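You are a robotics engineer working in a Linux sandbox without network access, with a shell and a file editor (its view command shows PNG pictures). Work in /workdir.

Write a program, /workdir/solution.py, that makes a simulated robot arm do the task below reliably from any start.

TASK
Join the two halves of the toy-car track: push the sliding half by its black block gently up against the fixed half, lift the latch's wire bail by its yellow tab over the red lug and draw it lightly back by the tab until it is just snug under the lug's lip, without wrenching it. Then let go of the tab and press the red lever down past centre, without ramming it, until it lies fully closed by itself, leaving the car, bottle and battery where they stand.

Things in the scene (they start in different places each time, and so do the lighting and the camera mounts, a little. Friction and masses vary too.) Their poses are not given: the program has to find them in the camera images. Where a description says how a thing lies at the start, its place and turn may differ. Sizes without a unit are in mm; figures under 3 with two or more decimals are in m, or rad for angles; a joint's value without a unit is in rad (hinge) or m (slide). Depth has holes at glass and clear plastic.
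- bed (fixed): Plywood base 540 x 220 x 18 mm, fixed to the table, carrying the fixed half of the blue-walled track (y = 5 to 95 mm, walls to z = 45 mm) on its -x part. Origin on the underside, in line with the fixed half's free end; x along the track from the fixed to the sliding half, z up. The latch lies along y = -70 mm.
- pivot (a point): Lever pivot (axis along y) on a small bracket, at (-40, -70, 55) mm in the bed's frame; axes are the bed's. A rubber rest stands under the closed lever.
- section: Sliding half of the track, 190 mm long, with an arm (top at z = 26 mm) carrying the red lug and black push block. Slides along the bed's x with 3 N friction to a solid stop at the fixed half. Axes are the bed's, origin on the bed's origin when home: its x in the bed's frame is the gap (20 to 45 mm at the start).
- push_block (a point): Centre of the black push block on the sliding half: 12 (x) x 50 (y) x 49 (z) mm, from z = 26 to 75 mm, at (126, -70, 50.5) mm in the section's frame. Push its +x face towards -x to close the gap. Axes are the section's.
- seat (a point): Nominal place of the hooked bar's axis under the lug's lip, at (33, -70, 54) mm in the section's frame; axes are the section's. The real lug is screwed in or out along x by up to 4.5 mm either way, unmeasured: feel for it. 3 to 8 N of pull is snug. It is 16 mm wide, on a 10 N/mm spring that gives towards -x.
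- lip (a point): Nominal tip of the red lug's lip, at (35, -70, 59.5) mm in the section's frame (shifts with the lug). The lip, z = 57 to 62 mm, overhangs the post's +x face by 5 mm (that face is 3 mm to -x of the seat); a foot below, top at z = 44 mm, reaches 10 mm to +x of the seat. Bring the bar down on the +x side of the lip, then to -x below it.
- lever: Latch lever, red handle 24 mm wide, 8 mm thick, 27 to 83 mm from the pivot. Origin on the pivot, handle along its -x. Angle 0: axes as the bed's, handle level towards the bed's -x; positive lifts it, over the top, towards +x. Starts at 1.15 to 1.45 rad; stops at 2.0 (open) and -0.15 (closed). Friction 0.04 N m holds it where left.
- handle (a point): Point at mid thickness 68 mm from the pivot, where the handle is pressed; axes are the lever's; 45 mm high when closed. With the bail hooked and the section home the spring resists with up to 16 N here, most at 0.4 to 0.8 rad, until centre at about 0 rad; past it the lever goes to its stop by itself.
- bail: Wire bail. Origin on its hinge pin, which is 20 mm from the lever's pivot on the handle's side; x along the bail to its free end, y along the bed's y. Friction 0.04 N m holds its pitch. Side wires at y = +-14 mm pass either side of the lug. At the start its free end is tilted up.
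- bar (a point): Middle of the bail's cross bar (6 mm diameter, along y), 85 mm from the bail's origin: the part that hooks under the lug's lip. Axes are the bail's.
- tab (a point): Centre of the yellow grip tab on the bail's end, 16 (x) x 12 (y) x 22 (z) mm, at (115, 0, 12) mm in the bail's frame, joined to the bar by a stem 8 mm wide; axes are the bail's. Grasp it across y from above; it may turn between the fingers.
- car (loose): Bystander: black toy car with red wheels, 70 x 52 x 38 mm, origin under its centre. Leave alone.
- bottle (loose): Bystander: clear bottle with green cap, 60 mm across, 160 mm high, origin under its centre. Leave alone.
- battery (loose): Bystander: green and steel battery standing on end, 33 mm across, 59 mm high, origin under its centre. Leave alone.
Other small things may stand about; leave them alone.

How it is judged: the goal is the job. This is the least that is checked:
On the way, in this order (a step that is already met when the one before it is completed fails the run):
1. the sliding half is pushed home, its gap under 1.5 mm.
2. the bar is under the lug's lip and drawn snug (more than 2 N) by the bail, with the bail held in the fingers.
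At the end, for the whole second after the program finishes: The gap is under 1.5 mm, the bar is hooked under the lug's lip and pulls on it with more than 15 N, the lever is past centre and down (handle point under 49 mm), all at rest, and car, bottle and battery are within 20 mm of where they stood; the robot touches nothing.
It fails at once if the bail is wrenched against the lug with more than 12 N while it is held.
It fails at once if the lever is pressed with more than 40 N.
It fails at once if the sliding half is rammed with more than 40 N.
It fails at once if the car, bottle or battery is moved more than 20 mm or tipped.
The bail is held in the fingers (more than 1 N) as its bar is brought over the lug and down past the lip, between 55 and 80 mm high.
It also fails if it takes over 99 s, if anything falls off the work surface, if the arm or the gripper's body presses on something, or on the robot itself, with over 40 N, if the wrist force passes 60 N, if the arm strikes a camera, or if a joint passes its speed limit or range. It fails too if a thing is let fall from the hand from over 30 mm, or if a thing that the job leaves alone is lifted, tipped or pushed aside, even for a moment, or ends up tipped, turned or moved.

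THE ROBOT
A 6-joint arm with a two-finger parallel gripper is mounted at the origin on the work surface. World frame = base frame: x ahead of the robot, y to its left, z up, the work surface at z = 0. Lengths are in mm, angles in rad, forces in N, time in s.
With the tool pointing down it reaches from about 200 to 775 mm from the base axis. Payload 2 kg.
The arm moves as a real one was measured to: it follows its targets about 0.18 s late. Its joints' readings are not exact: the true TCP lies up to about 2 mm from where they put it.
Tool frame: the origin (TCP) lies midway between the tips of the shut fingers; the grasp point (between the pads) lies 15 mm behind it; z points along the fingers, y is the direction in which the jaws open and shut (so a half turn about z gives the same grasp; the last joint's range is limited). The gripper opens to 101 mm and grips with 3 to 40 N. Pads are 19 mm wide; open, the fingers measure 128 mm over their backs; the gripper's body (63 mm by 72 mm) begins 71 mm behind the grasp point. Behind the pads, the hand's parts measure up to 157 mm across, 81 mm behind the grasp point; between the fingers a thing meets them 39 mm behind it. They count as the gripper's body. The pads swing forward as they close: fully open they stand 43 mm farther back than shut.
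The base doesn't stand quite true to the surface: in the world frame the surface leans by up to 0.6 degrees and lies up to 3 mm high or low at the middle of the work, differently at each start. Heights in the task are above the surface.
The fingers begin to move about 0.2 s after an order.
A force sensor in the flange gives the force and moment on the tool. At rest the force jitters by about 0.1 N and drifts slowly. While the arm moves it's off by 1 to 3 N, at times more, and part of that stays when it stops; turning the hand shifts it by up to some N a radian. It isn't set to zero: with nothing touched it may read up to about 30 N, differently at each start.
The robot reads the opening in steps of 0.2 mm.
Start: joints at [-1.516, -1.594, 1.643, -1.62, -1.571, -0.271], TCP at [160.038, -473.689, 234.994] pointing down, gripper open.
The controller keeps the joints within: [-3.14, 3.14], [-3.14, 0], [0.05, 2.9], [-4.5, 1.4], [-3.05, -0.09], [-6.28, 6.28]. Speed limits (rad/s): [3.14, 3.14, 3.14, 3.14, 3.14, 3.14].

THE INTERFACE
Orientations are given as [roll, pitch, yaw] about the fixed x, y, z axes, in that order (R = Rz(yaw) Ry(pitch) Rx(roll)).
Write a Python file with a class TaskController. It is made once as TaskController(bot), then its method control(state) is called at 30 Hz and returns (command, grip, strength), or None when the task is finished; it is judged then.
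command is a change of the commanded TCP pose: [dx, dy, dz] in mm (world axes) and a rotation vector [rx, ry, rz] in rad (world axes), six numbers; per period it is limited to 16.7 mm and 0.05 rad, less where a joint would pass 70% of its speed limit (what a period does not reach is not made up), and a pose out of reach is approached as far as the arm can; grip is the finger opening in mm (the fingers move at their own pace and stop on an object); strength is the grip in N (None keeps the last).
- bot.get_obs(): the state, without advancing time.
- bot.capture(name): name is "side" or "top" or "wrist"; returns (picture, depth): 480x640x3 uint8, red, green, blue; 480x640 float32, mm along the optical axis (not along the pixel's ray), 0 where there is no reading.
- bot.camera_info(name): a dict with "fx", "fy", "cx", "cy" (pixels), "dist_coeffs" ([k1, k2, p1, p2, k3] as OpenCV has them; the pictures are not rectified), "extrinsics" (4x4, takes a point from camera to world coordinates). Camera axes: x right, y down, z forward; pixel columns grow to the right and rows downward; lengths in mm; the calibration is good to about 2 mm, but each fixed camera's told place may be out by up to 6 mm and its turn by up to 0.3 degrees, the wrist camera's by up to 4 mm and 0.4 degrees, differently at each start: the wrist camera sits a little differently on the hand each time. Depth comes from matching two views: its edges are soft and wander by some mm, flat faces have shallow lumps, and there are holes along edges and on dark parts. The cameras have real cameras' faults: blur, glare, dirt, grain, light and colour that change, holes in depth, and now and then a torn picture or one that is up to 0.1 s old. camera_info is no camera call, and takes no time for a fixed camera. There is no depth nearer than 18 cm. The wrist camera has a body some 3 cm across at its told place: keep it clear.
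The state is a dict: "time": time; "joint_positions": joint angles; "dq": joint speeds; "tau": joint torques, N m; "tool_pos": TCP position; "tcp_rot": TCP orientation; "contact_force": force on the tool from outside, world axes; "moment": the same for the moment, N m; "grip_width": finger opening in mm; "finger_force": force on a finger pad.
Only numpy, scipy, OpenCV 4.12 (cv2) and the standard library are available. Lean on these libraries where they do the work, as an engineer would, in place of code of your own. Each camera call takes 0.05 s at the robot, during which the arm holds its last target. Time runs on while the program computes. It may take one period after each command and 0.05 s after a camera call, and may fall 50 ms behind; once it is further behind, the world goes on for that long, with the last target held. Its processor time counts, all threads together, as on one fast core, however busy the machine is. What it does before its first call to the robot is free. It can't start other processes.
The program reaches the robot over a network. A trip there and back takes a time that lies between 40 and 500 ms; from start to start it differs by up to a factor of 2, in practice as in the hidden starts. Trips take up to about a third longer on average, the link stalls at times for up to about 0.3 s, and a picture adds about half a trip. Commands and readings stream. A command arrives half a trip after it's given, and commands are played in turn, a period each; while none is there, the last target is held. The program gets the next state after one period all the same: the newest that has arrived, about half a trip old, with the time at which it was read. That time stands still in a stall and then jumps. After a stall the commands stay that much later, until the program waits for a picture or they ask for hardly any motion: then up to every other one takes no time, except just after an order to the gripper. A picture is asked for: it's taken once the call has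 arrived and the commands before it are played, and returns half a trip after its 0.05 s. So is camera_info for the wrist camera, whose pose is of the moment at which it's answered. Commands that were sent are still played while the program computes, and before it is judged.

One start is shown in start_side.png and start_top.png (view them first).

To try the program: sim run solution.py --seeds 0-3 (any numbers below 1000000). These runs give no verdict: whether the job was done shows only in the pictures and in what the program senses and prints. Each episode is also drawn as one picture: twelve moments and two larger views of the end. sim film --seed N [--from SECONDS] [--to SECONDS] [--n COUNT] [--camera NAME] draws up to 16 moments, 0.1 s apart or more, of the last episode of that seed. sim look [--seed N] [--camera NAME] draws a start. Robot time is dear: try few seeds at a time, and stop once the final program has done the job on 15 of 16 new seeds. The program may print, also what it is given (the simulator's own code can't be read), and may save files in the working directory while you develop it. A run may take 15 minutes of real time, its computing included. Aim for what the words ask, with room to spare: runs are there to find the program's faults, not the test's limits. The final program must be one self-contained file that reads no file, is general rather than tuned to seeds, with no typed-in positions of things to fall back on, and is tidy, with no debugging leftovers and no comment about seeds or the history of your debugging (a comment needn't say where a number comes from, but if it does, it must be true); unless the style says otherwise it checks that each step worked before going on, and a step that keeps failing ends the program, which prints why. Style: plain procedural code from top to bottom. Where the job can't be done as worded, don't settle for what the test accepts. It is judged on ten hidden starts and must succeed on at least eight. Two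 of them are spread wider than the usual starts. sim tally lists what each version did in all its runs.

View /workdir/start_side.png

View /workdir/start_top.png

```bash
cd /workdir; ls -la; sim --help; sim run --help; sim look --help; sim film --help; nproc; python3 -c "import cv2,scipy;print(cv2.__version__,scipy.__version__)"; python3 -c "import matplotlib"
```

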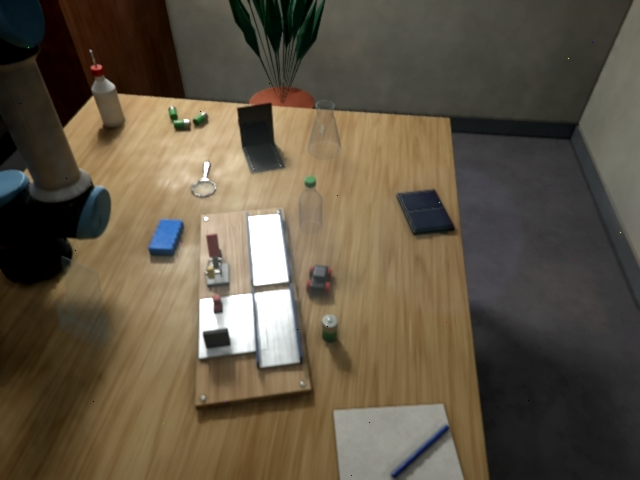

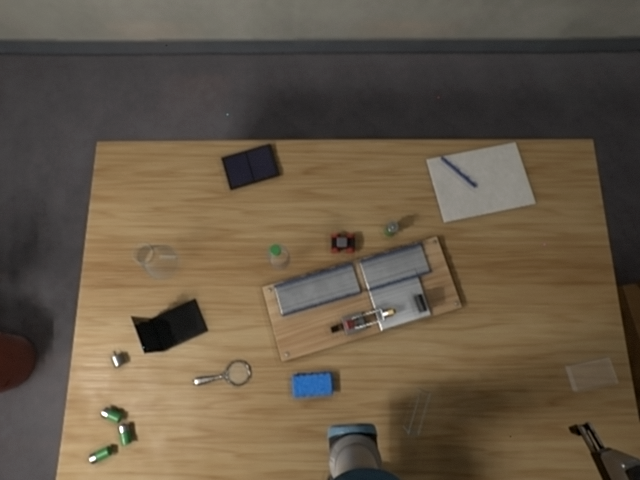

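```text
total 660
drwxr-xr-x  3 agent agent   4096 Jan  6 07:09 .
drwxr-xr-x 23 root  root    4096 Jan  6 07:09 ..
drwxr-xr-x  2 agent agent   4096 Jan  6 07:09 pics
-rw-r--r--  1 agent agent 323298 Jan  1  1970 start_side.png
-rw-r--r--  1 agent agent 335898 Jan  1  1970 start_top.png
usage: sim [-h] {run,look,film,tally} ...

positional arguments:
  {run,look,film,tally}

options:
  -h, --help            show this help message and exit
usage: sim run [-h] [--seeds SEEDS] [--film] program

positional arguments:
  program

options:
  -h, --help     show this help message and exit
  --seeds SEEDS
  --film
usage: sim look [-h] [--seed SEED] [--camera CAMERA]

options:
  -h, --help       show this help message and exit
  --seed SEED
  --camera CAMERA
usage: sim film [-h] [--seed SEED] [--from START] [--to STOP] [--n N]
                [--camera CAMERA]

options:
  -h, --help       show this help message and exit
  --seed SEED
  --from START
  --to STOP
  --n N
  --camera CAMERA
4
4.12.0 1.16.1
Traceback (most recent call last):
  File "<string>", line 1, in <module>
    import matplotlib
ModuleNotFoundError: No module named 'matplotlib'
```

```bash
cd /workdir; for s in 0 1 2 3 4 5; do sim look --seed $s --camera top; done; sim look --seed 0 --camera wrist; sim look --seed 0; ls pics; sim tally
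```

```text
picture: /workdir/pics/look_1.png
picture: /workdir/pics/look_2.png
picture: /workdir/pics/look_3.png
picture: /workdir/pics/look_4.png
picture: /workdir/pics/look_5.png
picture: /workdir/pics/look_6.png
picture: /workdir/pics/look_7.png
picture: /workdir/pics/look_8.png
look_1.png
look_2.png
look_3.png
look_4.png
look_5.png
look_6.png
look_7.png
look_8.png
no runs yet
```

```bash
cd /workdir; python3 -c "
import cv2,numpy as np
I=[cv2.imread(f'pics/look_{i}.png') for i in range(1,9)]
print([i.shape for i in I])
I=[cv2.resize(i,(640,480)) for i in I]
cv2.imwrite('m.png',np.vstack([np.hstack(I[0:3]),np.hstack(I[3:6]),np.hstack(I[6:8]+[I[0]*0])]))"
```

View /workdir/m.png

```text
[(480, 640, 3), (480, 640, 3), (480, 640, 3), (480, 640, 3), (480, 640, 3), (480, 640, 3), (480, 640, 3), (480, 640, 3)]
```

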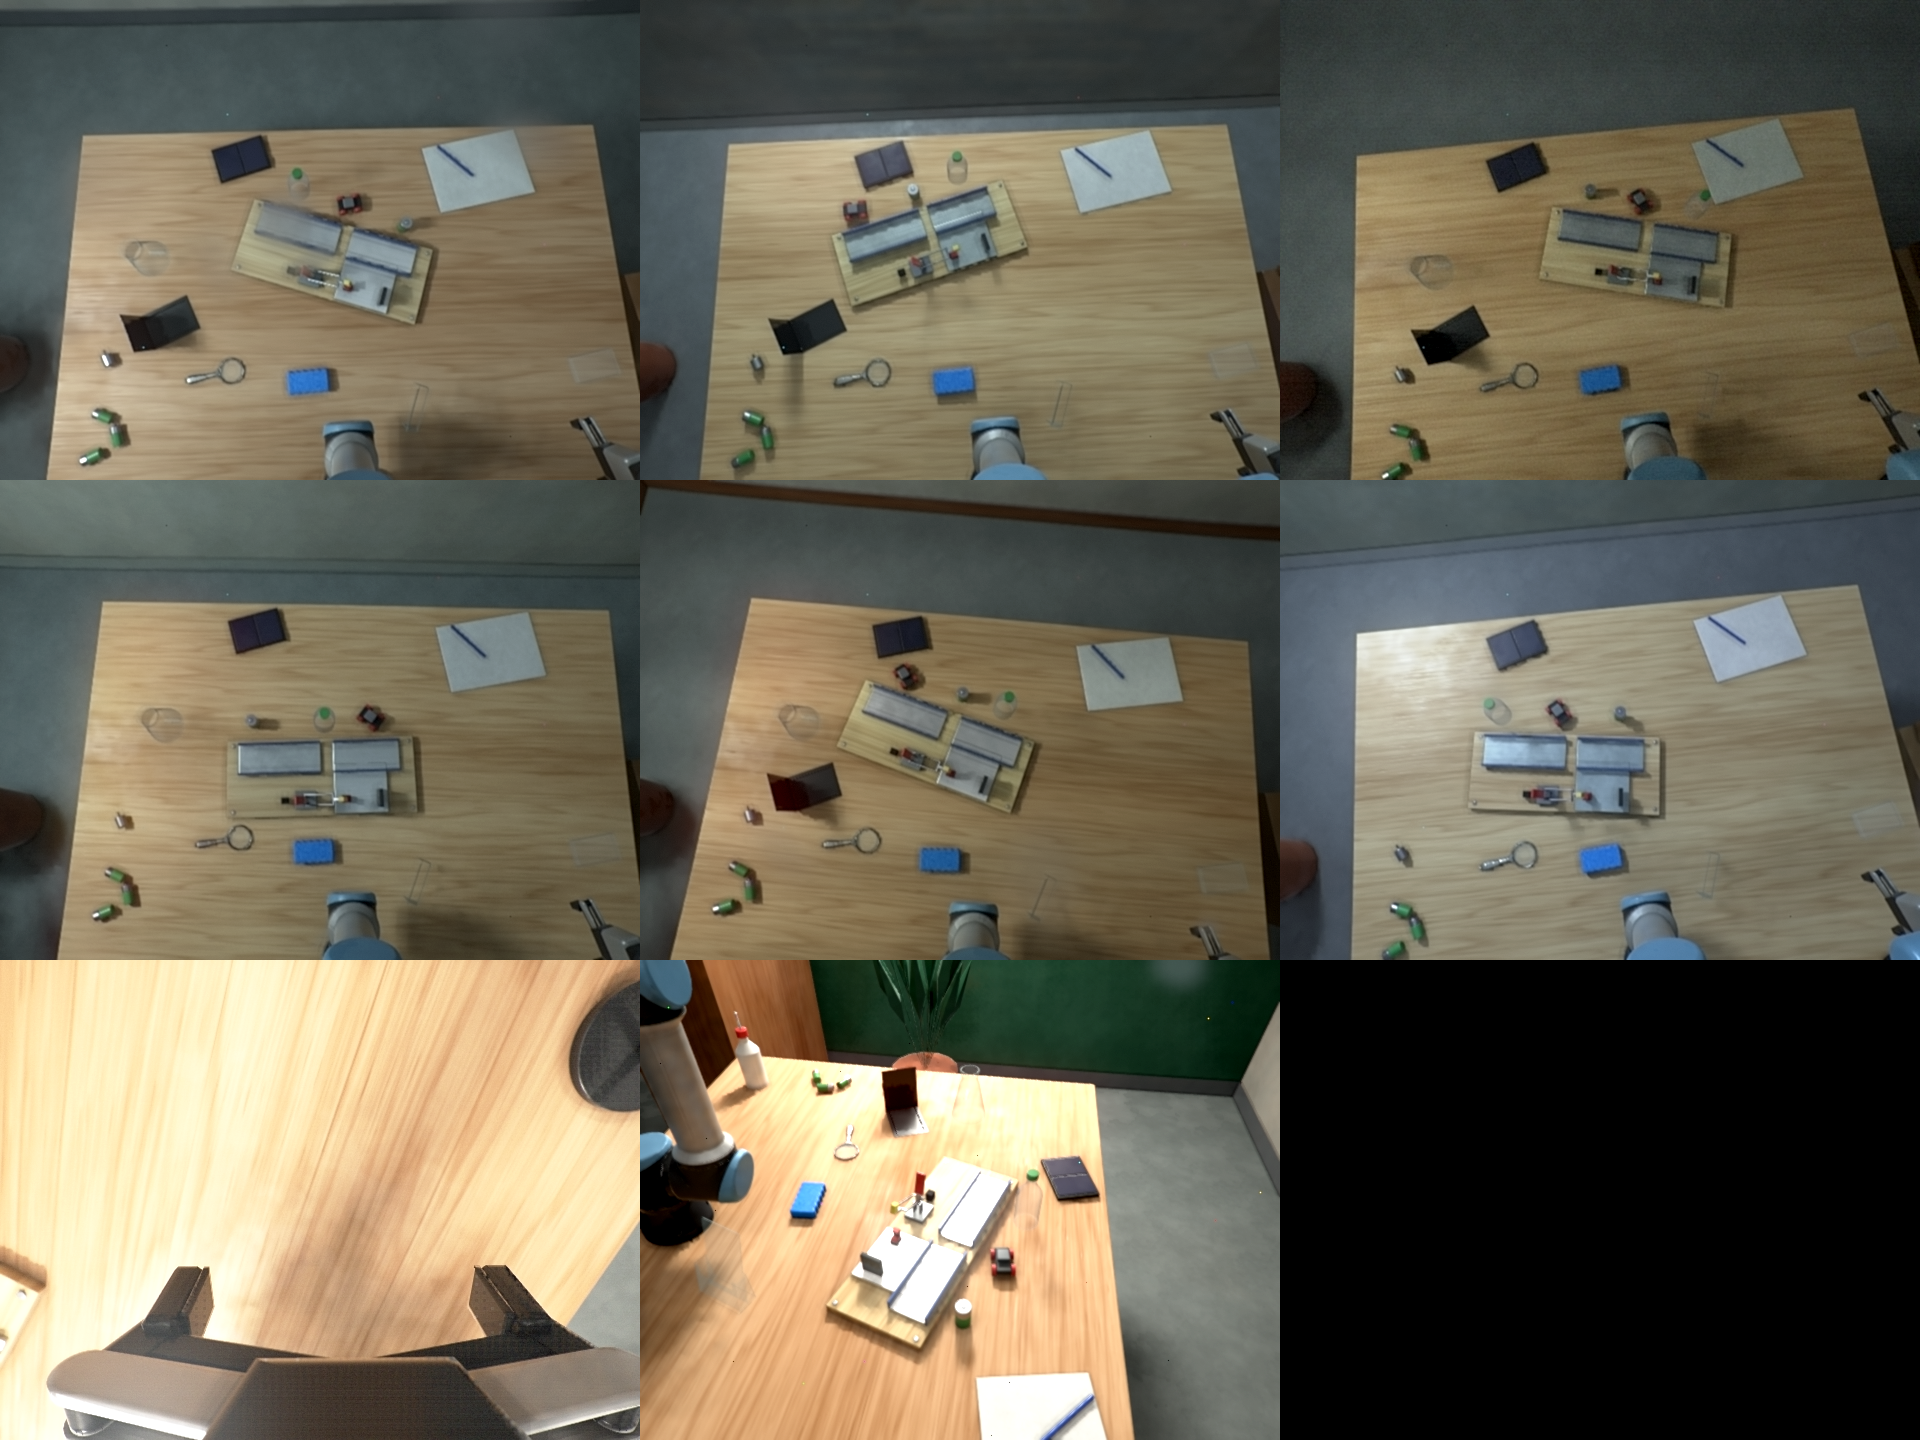

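```bash
mkdir -p /workdir/dev /workdir/data; cd /workdir; cat > dev/cap0.py <<'E'
import numpy as np, pickle, time, os
class TaskController:
    def __init__(s,bot):
        s.bot=bot
    def control(s,st):
        d={'st':st}
        for n in ('top','side','wrist'):
            d[n]=(*s.bot.capture(n),s.bot.camera_info(n))
            print(n,s.bot.get_obs()['time'])
        k=len([f for f in os.listdir('/workdir/data') if f.startswith('c0_')])
        pickle.dump(d,open('/workdir/data/c0_%d.pkl'%int(abs(d['top'][2]['extrinsics'][0][3])*1000),'wb'))
        np.set_printoptions(precision=3,suppress=True)
        print(st)
        for n in ('top','side','wrist'): print(n,d[n][2])
        return None
E
sim run dev/cap0.py --seeds 0-1; ls data pics
```

```text
seed 0: ran (2.13 s)
  peaks (forces smoothed over 0.04 s; joint_speed as a share of its limit): {'wrist_N': 0.02, 'joint_speed': 0.0}
  printed:
    top 0.1667
    side 0.4
    wrist 0.7667
    {'time': 0.0, 'joint_positions': array([-1.516, -1.594,  1.643, -1.62 , -1.571, -0.271]), 'dq': array([ 0.002, -0.001, -0.003, -0.002, -0.003, -0.   ]), 'tau': array([ -0.085, -21.187, -22.537,  -2.419,  -0.002,   0.002]), 'tool_pos': array([ 160.034, -473.69 ,  234.994]), 'tcp_rot': array([ 3.142, -0.   , -1.245]), 'contact_force': array([  5.966,  11.   , -18.395]), 'moment': array([ 0.371, -0.027,  0.105]), 'finger_force': 0.0, 'grip_width': 100.80000000000001}
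    top {'fx': 426.4266666666666, 'fy': 426.4266666666666, 'cx': 319.5, 'cy': 239.5, 'dist_coeffs': array([-0.05,  0.06,  0.  ,  0.  ,  0.  ]), 'extrinsics': array([[  -0.026,   -0.978,    0.206,  420.513],
           [  -1.   ,    0.027,    0.002,   64.849],
           [  -0.008,   -0.206,   -0.978, 1224.938],
           [   0.   ,    0.   ,    0.   ,    1.   ]])}
    side {'fx': 500.2, 'fy': 500.2, 'cx': 316.6, 'cy': 238.5, 'dist_coeffs': array([0.069, 0.   , 0.   , 0.   , 0.   ]), 'extrinsics': array([[   0.99 ,    0.101,   -0.097,  766.851],
           [   0.139,   -0.679,    0.721, -749.374],
           [   0.007,   -0.728,   -0.686,  886.604],
           [   0.   ,    0.   ,    0.   ,    1.   ]])}
    wrist {'fx': 392.58, 'fy': 391.55, 'cx': 317.41, 'cy': 242.84, 'dist_coeffs': array([-0.051,  0.055, -0.   ,  0.   , -0.018]), 'extrinsics': array([[  -0.948,   -0.295,   -0.122,  195.421],
           [  -0.319,    0.875,    0.364, -553.333],
           [  -0.   ,    0.384,   -0.923,  407.854],
           [   0.   ,    0.   ,    0.   ,    1.   ]])}
seed 1: ran (1.98 s)
  peaks (forces smoothed over 0.04 s; joint_speed as a share of its limit): {'wrist_N': 0.02, 'joint_speed': 0.0}
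  printed:
    top 0.15
    side 0.3333
    wrist 0.6417
    {'time': 0.0, 'joint_positions': array([-1.516, -1.594,  1.643, -1.62 , -1.571, -0.271]), 'dq': array([-0.001,  0.001, -0.004,  0.   ,  0.004,  0.003]), 'tau': array([  0.189, -21.43 , -22.518,  -2.409,   0.018,   0.004]), 'tool_pos': array([ 160.04 , -473.688,  234.994]), 'tcp_rot': array([ 3.142, -0.   , -1.245]), 'contact_force': array([  1.509, -10.82 ,  -4.752]), 'moment': array([0.034, 0.001, 0.024]), 'finger_force': 0.0, 'grip_width': 100.80000000000001}
    top {'fx': 426.4266666666666, 'fy': 426.4266666666666, 'cx': 319.5, 'cy': 239.5, 'dist_coeffs': array([-0.05,  0.06,  0.  ,  0.  ,  0.  ]), 'extrinsics': array([[  -0.04 ,   -0.978,    0.206,  413.103],
           [  -0.999,    0.041,    0.   ,   82.921],
           [  -0.009,   -0.206,   -0.978, 1245.212],
           [   0.   ,    0.   ,    0.   ,    1.   ]])}
    side {'fx': 500.2, 'fy': 500.2, 'cx': 316.6, 'cy': 238.5, 'dist_coeffs': array([0.069, 0.   , 0.   , 0.   , 0.   ]), 'extrinsics': array([[   0.993,    0.06 ,   -0.102,  773.741],
           [   0.115,   -0.696,    0.709, -729.603],
           [  -0.029,   -0.715,   -0.698,  902.277],
           [   0.   ,    0.   ,    0.   ,    1.   ]])}
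    wrist {'fx': 392.58, 'fy': 391.55, 'cx': 317.41, 'cy': 242.84, 'dist_coeffs': array([-0.051,  0.055, -0.   ,  0.   , -0.018]), 'extrinsics': array([[  -0.948,   -0.295,   -0.122,  195.423],
           [  -0.319,    0.875,    0.364, -553.332],
           [  -0.   ,    0.384,   -0.923,  407.854],
           [   0.   ,    0.   ,    0.   ,    1.   ]])}
2 run
data:
c0_413102.pkl
c0_420512.pkl

pics:
look_1.png
look_2.png
look_3.png
look_4.png
look_5.png
look_6.png
look_7.png
look_8.png
```

```bash
cd /workdir; cat > dev/u.py <<'E'
import numpy as np, cv2, pickle, glob
np.set_printoptions(precision=2,suppress=True,linewidth=160)
def KD(i): return np.array([[i['fx'],0,i['cx']],[0,i['fy'],i['cy']],[0,0,1]]),np.array(i['dist_coeffs'],float)
def cloud(dep,i):
    K,D=KD(i); v,u=np.mgrid[:480,:640]
    r=cv2.undistortPoints(np.stack([u,v],-1).reshape(-1,1,2).astype(np.float32),K,D).reshape(480,640,2)
    P=np.dstack([r*dep[...,None],dep]); E=np.array(i['extrinsics'])
    return P@E[:3,:3].T+E[:3,3]
def hm(P,dep,lo=-10,hi=110):
    c=cv2.applyColorMap(np.clip((P[...,2]-lo)/(hi-lo)*255,0,255).astype(np.uint8),cv2.COLORMAP_TURBO); c[dep==0]=0; return c
E
python3 - <<'E'
import sys; sys.path.insert(0,'dev')
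from u import *
rows=[]
for f in sorted(glob.glob('data/c0_*')):
    d=pickle.load(open(f,'rb'))
    im,dep,i=d['top']; P=cloud(dep,i)
    rows.append(cv2.resize(np.hstack([im[130:370,160:480,::-1],hm(P,dep)[130:370,160:480]]),None,fx=2.5,fy=2.5))
cv2.imwrite('m.png',np.vstack(rows))
E
```

View /workdir/m.png

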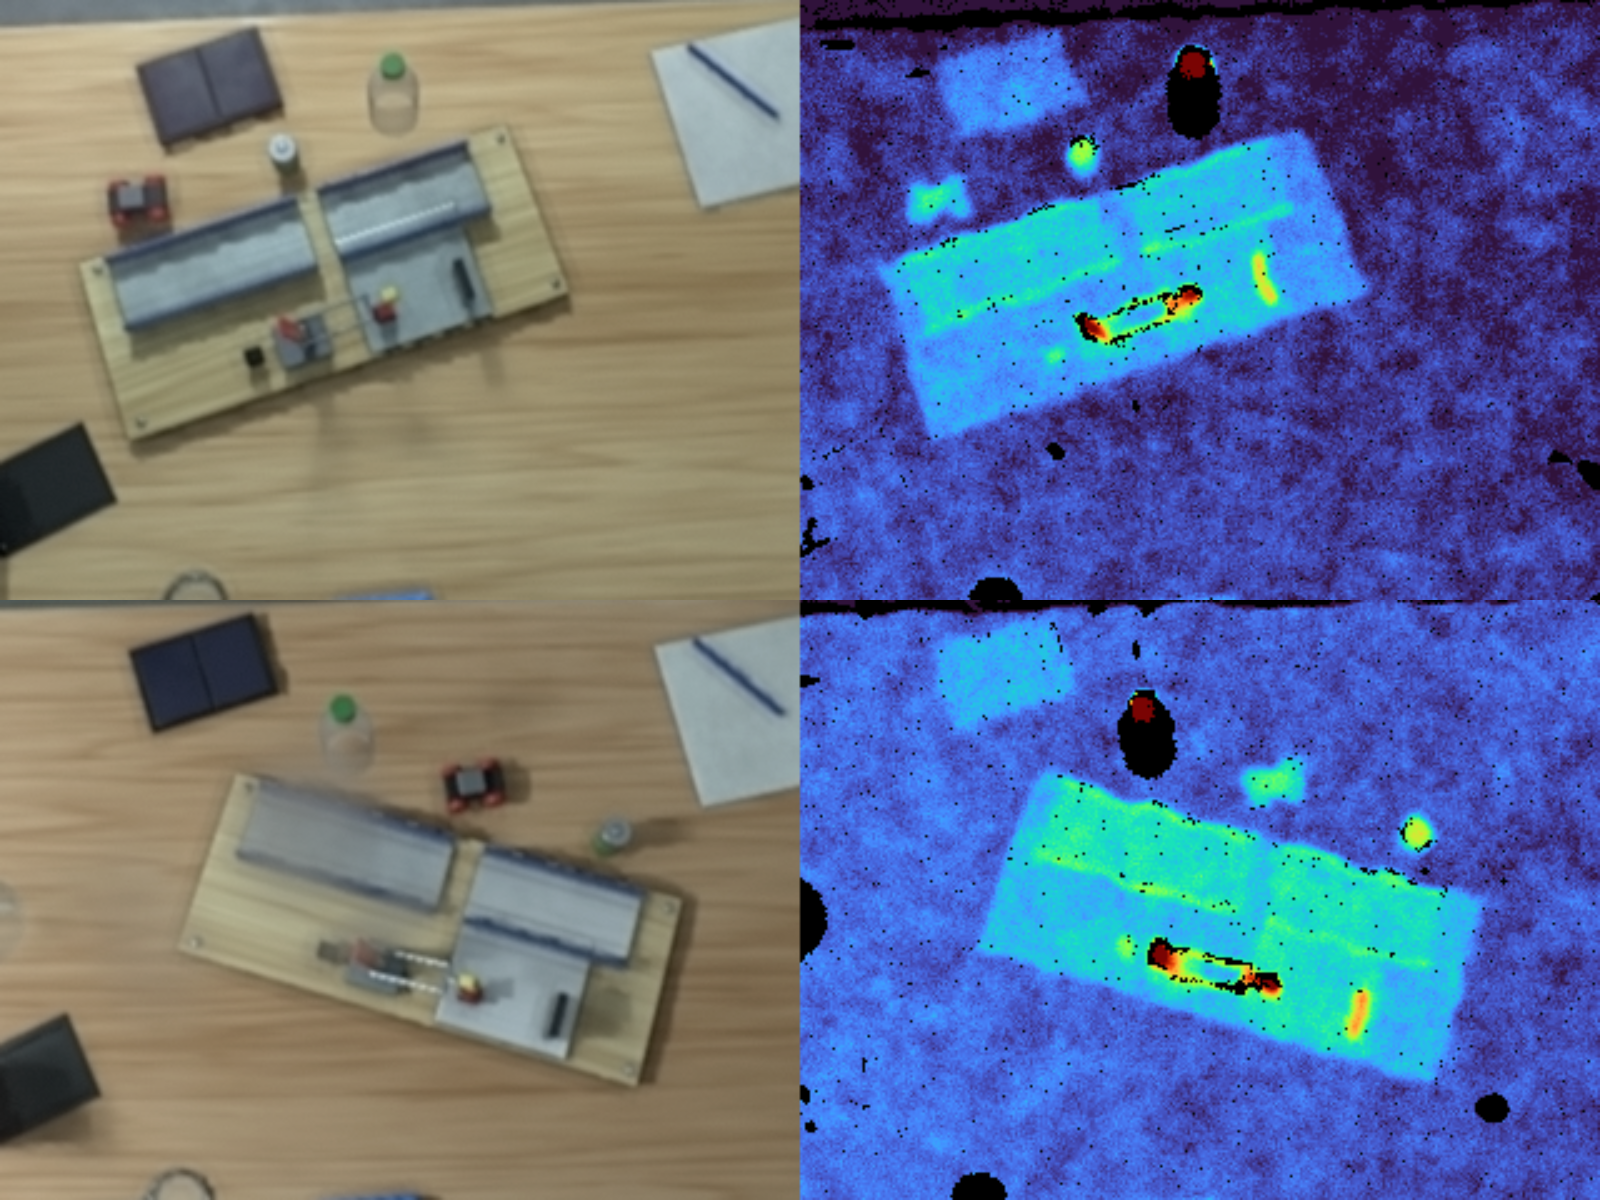

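```bash
cd /workdir; cat > dev/t1.py <<'E'
import sys; sys.path.insert(0,'dev')
from u import *
rows=[]
for f in sorted(glob.glob('data/c0_*')):
    d=pickle.load(open(f,'rb'))
    im,dep,i=d['top']; P=cloud(dep,i)
    p=P[(dep>0)&(abs(P[...,2])<25)&(P[...,0]>150)&(P[...,0]<900)&(abs(P[...,1])<600)]
    A=np.c_[p[:,:2],np.ones(len(p))]; k=np.ones(len(p),bool)
    for t in (10,6,5,4,4):
        c=np.linalg.lstsq(A[k],p[k,2],rcond=None)[0]; k=abs(A@c-p[:,2])<t
    print(c*[1000,1000,1])
    h=P[...,2]-P[...,0]*c[0]-P[...,1]*c[1]-c[2]
    m=cv2.morphologyEx(((h>10)&(dep>0)).astype(np.uint8),cv2.MORPH_CLOSE,np.ones((3,3)))
    m=cv2.morphologyEx(m,cv2.MORPH_OPEN,np.ones((7,7)))
    n,l,s,ce=cv2.connectedComponentsWithStats(m)
    j=l[240,340]
    r=cv2.minAreaRect(P[(l==j)&(dep>0)][:,:2].astype(np.float32)); print(r)
    a=np.radians(r[2]+(90 if r[1][0]<r[1][1] else 0))
    if np.sin(a)>0:a-=np.pi
    X=np.array([np.cos(a),np.sin(a),0]);Y=np.array([-np.sin(a),np.cos(a),0])
    gy,gx=np.mgrid[150:-150:-.5,-320:320:.5]
    W=np.array([*r[0],0])+gx[...,None]*X+gy[...,None]*Y
    W[...,2]=W[...,0]*c[0]+W[...,1]*c[1]+c[2]+24
    E=np.linalg.inv(i['extrinsics']);K,D=KD(i)
    uv=cv2.projectPoints(W.reshape(-1,3),cv2.Rodrigues(E[:3,:3])[0],E[:3,3],K,D)[0].reshape(*gx.shape,2).astype(np.float32)
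    o=cv2.remap(im[...,::-1],uv,None,cv2.INTER_LINEAR)
    hh=cv2.remap(h.astype(np.float32),uv,None,cv2.INTER_NEAREST)
    for (x,y) in ((-150,50),(100,50),(-180,-60),(60,-30),(240,-60)): print(x,y,np.median(hh[(abs(gx-x)<20)&(abs(gy-y)<20)]))
    for x in range(-300,301,50):
        cv2.line(o,(2*(x+320),0),(2*(x+320),600),(0,0,255),1);cv2.putText(o,str(x),(2*(x+320),15),0,.5,(0,0,0))
    for y in (-110,-70,0,110): cv2.line(o,(0,2*(150-y)),(1280,2*(150-y)),(0,0,255),1)
    rows.append(o)
cv2.imwrite('m.png',np.vstack(rows))
E
python3 dev/t1.py
```

View /workdir/m.png

```text
[-7.51  4.8   1.07]
((676.2031860351562, 175.5415496826172), (235.31773376464844, 543.1485595703125), 16.240774154663086)
-150 50 22.683119
100 50 25.318665
-180 -60 15.936381
60 -30 26.583748
240 -60 17.92517
[-0.08  7.22  2.66]
((617.38427734375, 32.33203125), (550.317626953125, 232.6112060546875), 71.82283782958984)
-150 50 24.727451
100 50 27.950447
-180 -60 17.98193
60 -30 29.192074
240 -60 17.90176
```

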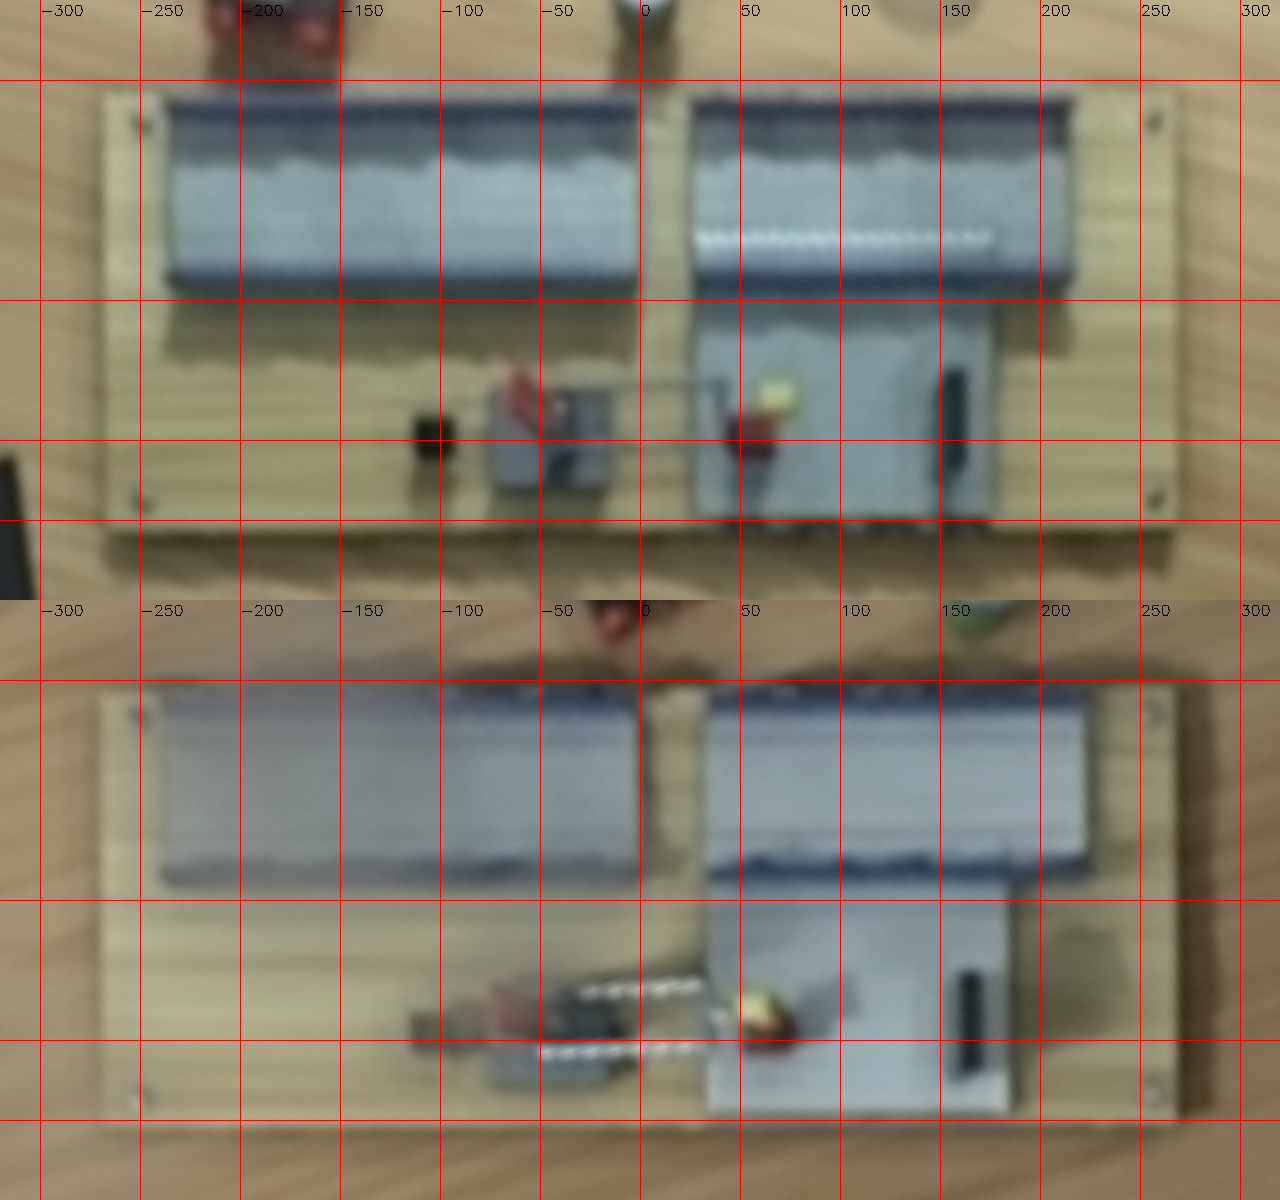

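```bash
cd /workdir; cat > dev/base.py <<'E'
import numpy as np, cv2, pickle
from scipy.spatial.transform import Rotation as Rot
DT=1/30
class Arm: pass
def KD(i): return np.array([[i['fx'],0,i['cx']],[0,i['fy'],i['cy']],[0,0,1]]),np.array(i['dist_coeffs'],float)
def cloud(dep,i,step=1):
    K,D=KD(i); v,u=np.mgrid[:480:step,:640:step]; dep=dep[::step,::step]
    r=cv2.undistortPoints(np.stack([u,v],-1).reshape(-1,1,2).astype(np.float32),K,D).reshape(*dep.shape,2)
    P=np.dstack([r*dep[...,None],dep]); E=np.array(i['extrinsics'])
    return (P@E[:3,:3].T+E[:3,3])[dep>0]
def find_bed(dep,info):
    p=cloud(dep,info)
    p=p[(p[:,0]>100)&(p[:,0]<1000)&(abs(p[:,1])<650)&(abs(p[:,2])<200)]
    q=p[abs(p[:,2])<20][::7]
    A=np.c_[q[:,:2],np.ones(len(q))]; k=np.ones(len(q),bool)
    for t in (10,6,5,4,4):
        c=np.linalg.lstsq(A[k],q[k,2],rcond=None)[0]; k=abs(A@c-q[:,2])<t
    h=np.clip(p[:,2]-p[:,:2]@c[:2]-c[2],0,30)
    cell=5; n=280; o=np.array([550-700,-700])
    ij=((p[:,:2]-o)/cell).astype(int); idx=ij[:,1]*n+ij[:,0]
    cnt=np.bincount(idx,minlength=n*n); H=(np.bincount(idx,h,n*n)/np.maximum(cnt,1)).reshape(n,n).astype(np.float32)
    y,x=np.mgrid[-130+2.5:130:cell,-290+2.5:290:cell]
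    T=np.zeros(x.shape,np.float32); T[(abs(x)<270)&(abs(y)<110)]=18
    T[(x>-240)&(x<220)&(y>5)&(y<95)]=27; T[(x>-75)&(x<180)&(y>-95)&(y<-45)]=27;T[(x>30)&(x<180)&(y>-110)&(y<5)]=26
    best=(-1,)
    for a in np.arange(-180,180,2.):
        M=cv2.getRotationMatrix2D(((n-1)/2,)*2,a,1)
        s=cv2.matchTemplate(cv2.warpAffine(H,M,(n,n)),T,cv2.TM_SQDIFF)
        v,_,l,_=cv2.minMaxLoc(s)
        if best[0]<0 or v<best[0]:
            ce=cv2.invertAffineTransform(M)@[l[0]+(T.shape[1]-1)/2,l[1]+(T.shape[0]-1)/2,1]
            best=(v,a,(ce+.5)*cell+o)
    v,a,xy=best
    print('bed',np.sqrt(v/T.size),a,xy,c)
    return np.array([*xy,xy@c[:2]+c[2]]),Rot.from_euler('z',a,degrees=True).as_matrix()
E
cat > dev/cap1_body.py <<'E'
A=Arm()
def step(p,R):
    d=np.r_[p-A.p,Rot.from_matrix(R@A.R.T).as_rotvec()]; A.p,A.R=p,R
    A.st=yield d,A.grip,A.strength
    A.log.append((dict(A.st),p.copy()))
def hold(t):
    for _ in range(round(t/DT)): yield from step(A.p,A.R)
def move(p,R,v=250,w=1.0,tmin=.5):
    p0,R0=A.p,A.R; rv=Rot.from_matrix(R@R0.T).as_rotvec()
    n=int(max(tmin,1.5*np.linalg.norm(p-p0)/v,1.5*np.linalg.norm(rv)/w)/DT)+1
    for k in range(1,n+1):
        s=k/n; s=s*s*(3-2*s)
        yield from step(p0+s*(p-p0),Rot.from_rotvec(s*rv).as_matrix()@R0)
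def job(bot):
    out={}
    im,dep=bot.capture('top'); info=bot.camera_info('top'); out['top']=(im,dep,info)
    o,B=find_bed(dep,info); out['bed']=(o,B)
    out['views']=[]
    def tool(yaw,tilt): return B@Rot.from_euler('ZYX',[yaw,tilt,np.pi]).as_matrix()
    cam=np.array([86.7,-8,-172.9]); ax=np.array([-.384,0,.923])
    def look(target,yaw,tilt,dist):
        R=tool(yaw,tilt); p=o+B@np.array(target)-R@(cam+dist*ax)
        yield from move(p,R,v=350,w=1.2)
        yield from hold(.5)
        im,dep=bot.capture('wrist'); info=bot.camera_info('wrist')
        yield from hold(DT)
        out['views'].append((im,dep,info,dict(A.st)))
        print(A.st['time'],A.p-A.st['tool_pos'],A.st['joint_positions'],A.st['contact_force'])
    yield from look([30,-70,70],0,0,330)
    yield from look([0,-70,70],0,-.2,260)
    yield from look([20,-70,80],-np.pi/2,0.1,250)
    yield from look([20,-70,80],-np.pi/2,.5,240)
    yield from look([30,-70,70],0,0,300)
    A.grip=0
    yield from hold(1.5)
    yield from look([30,-70,70],0,0,300)
    A.grip=30
    yield from look([30,-70,70],0,0,300)
    yield from look([30,-70,70],0,0,300)
    for v in (10,-3,1,-.6):
        for _ in range(45): yield from step(A.p-B[:,0]*v*DT,A.R)
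        yield from hold(.8)
    out['log']=A.log
    pickle.dump(out,open('/workdir/data/c1_%d.pkl'%int(o[0]),'wb'))
class TaskController:
    def __init__(s,bot): s.bot=bot; s.g=None
    def control(s,st):
        try:
            if s.g is None:
                np.set_printoptions(precision=2,suppress=True,linewidth=160)
                A.st=st;A.p=np.array(st['tool_pos']);A.R=Rot.from_euler('xyz',st['tcp_rot']).as_matrix();A.grip=101;A.strength=10;A.log=[]
                s.g=job(s.bot); return next(s.g)
            return s.g.send(st)
        except StopIteration: return None
E
cat dev/base.py dev/cap1_body.py > dev/cap1.py
python3 - <<'E'
import sys,glob,time; sys.path.insert(0,'dev')
from base import *
for f in sorted(glob.glob('data/c0_*')):
    d=pickle.load(open(f,'rb')); t=time.process_time(); find_bed(*d['top'][1:]); print(time.process_time()-t)
E
sim run dev/cap1.py --seeds 0
```

```text
bed 4.5725618947333135 -74.0 [676.20344527 176.62867944] [-0.00821876  0.00459626  1.40205482]
0.44404859100000005
bed 4.53515592425381 -108.0 [617.75895811  30.55689112] [-5.71090074e-06  6.89966163e-03  2.66230843e+00]
0.27980786400000013
seed 0: ran (29.21 s, 0.33 s of it while the program computed)
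  peaks (forces smoothed over 0.04 s; joint_speed as a share of its limit): {'wrist_N': 1.43, 'joint_speed': 0.5}
  printed:
    bed 4.53515592425381 -108.0 [617.76  30.56] [-0.    0.01  2.66]
    3.9583 [-0.01 -0.   -0.  ] [-0.28 -1.53  1.66 -1.7  -1.57  1.6 ] [ 11.11   7.64 -18.65]
    5.4 [ 0. -0. -0.] [-0.03 -1.37  1.65 -1.79 -1.76  1.86] [ 11.22   7.11 -20.54]
    8.3 [-0. -0.  0.] [-0.16 -1.53  1.86 -2.   -1.59  3.3 ] [ 12.29  -7.36 -17.8 ]
    9.725 [-0.01 -0.    0.  ] [-0.1  -1.71  2.29 -2.64 -1.67  3.33] [ 10.85  -7.97 -13.62]
    12.7167 [-0.   -0.01  0.  ] [-0.26 -1.51  1.71 -1.77 -1.57  1.63] [ 11.59   8.46 -19.03]
    15.65 [-0.   -0.01  0.  ] [-0.26 -1.51  1.71 -1.77 -1.57  1.63] [ 11.76   8.19 -18.78]
    17.1 [ 0. -0.  0.] [-0.26 -1.51  1.71 -1.77 -1.57  1.63] [ 11.74   8.49 -18.7 ]
    18.5667 [-0.   -0.01  0.  ] [-0.26 -1.51  1.71 -1.77 -1.57  1.63] [ 11.6    8.33 -18.72]
seed 0 drawn, picture: /workdir/pics/film_3_0.png
1 run
```

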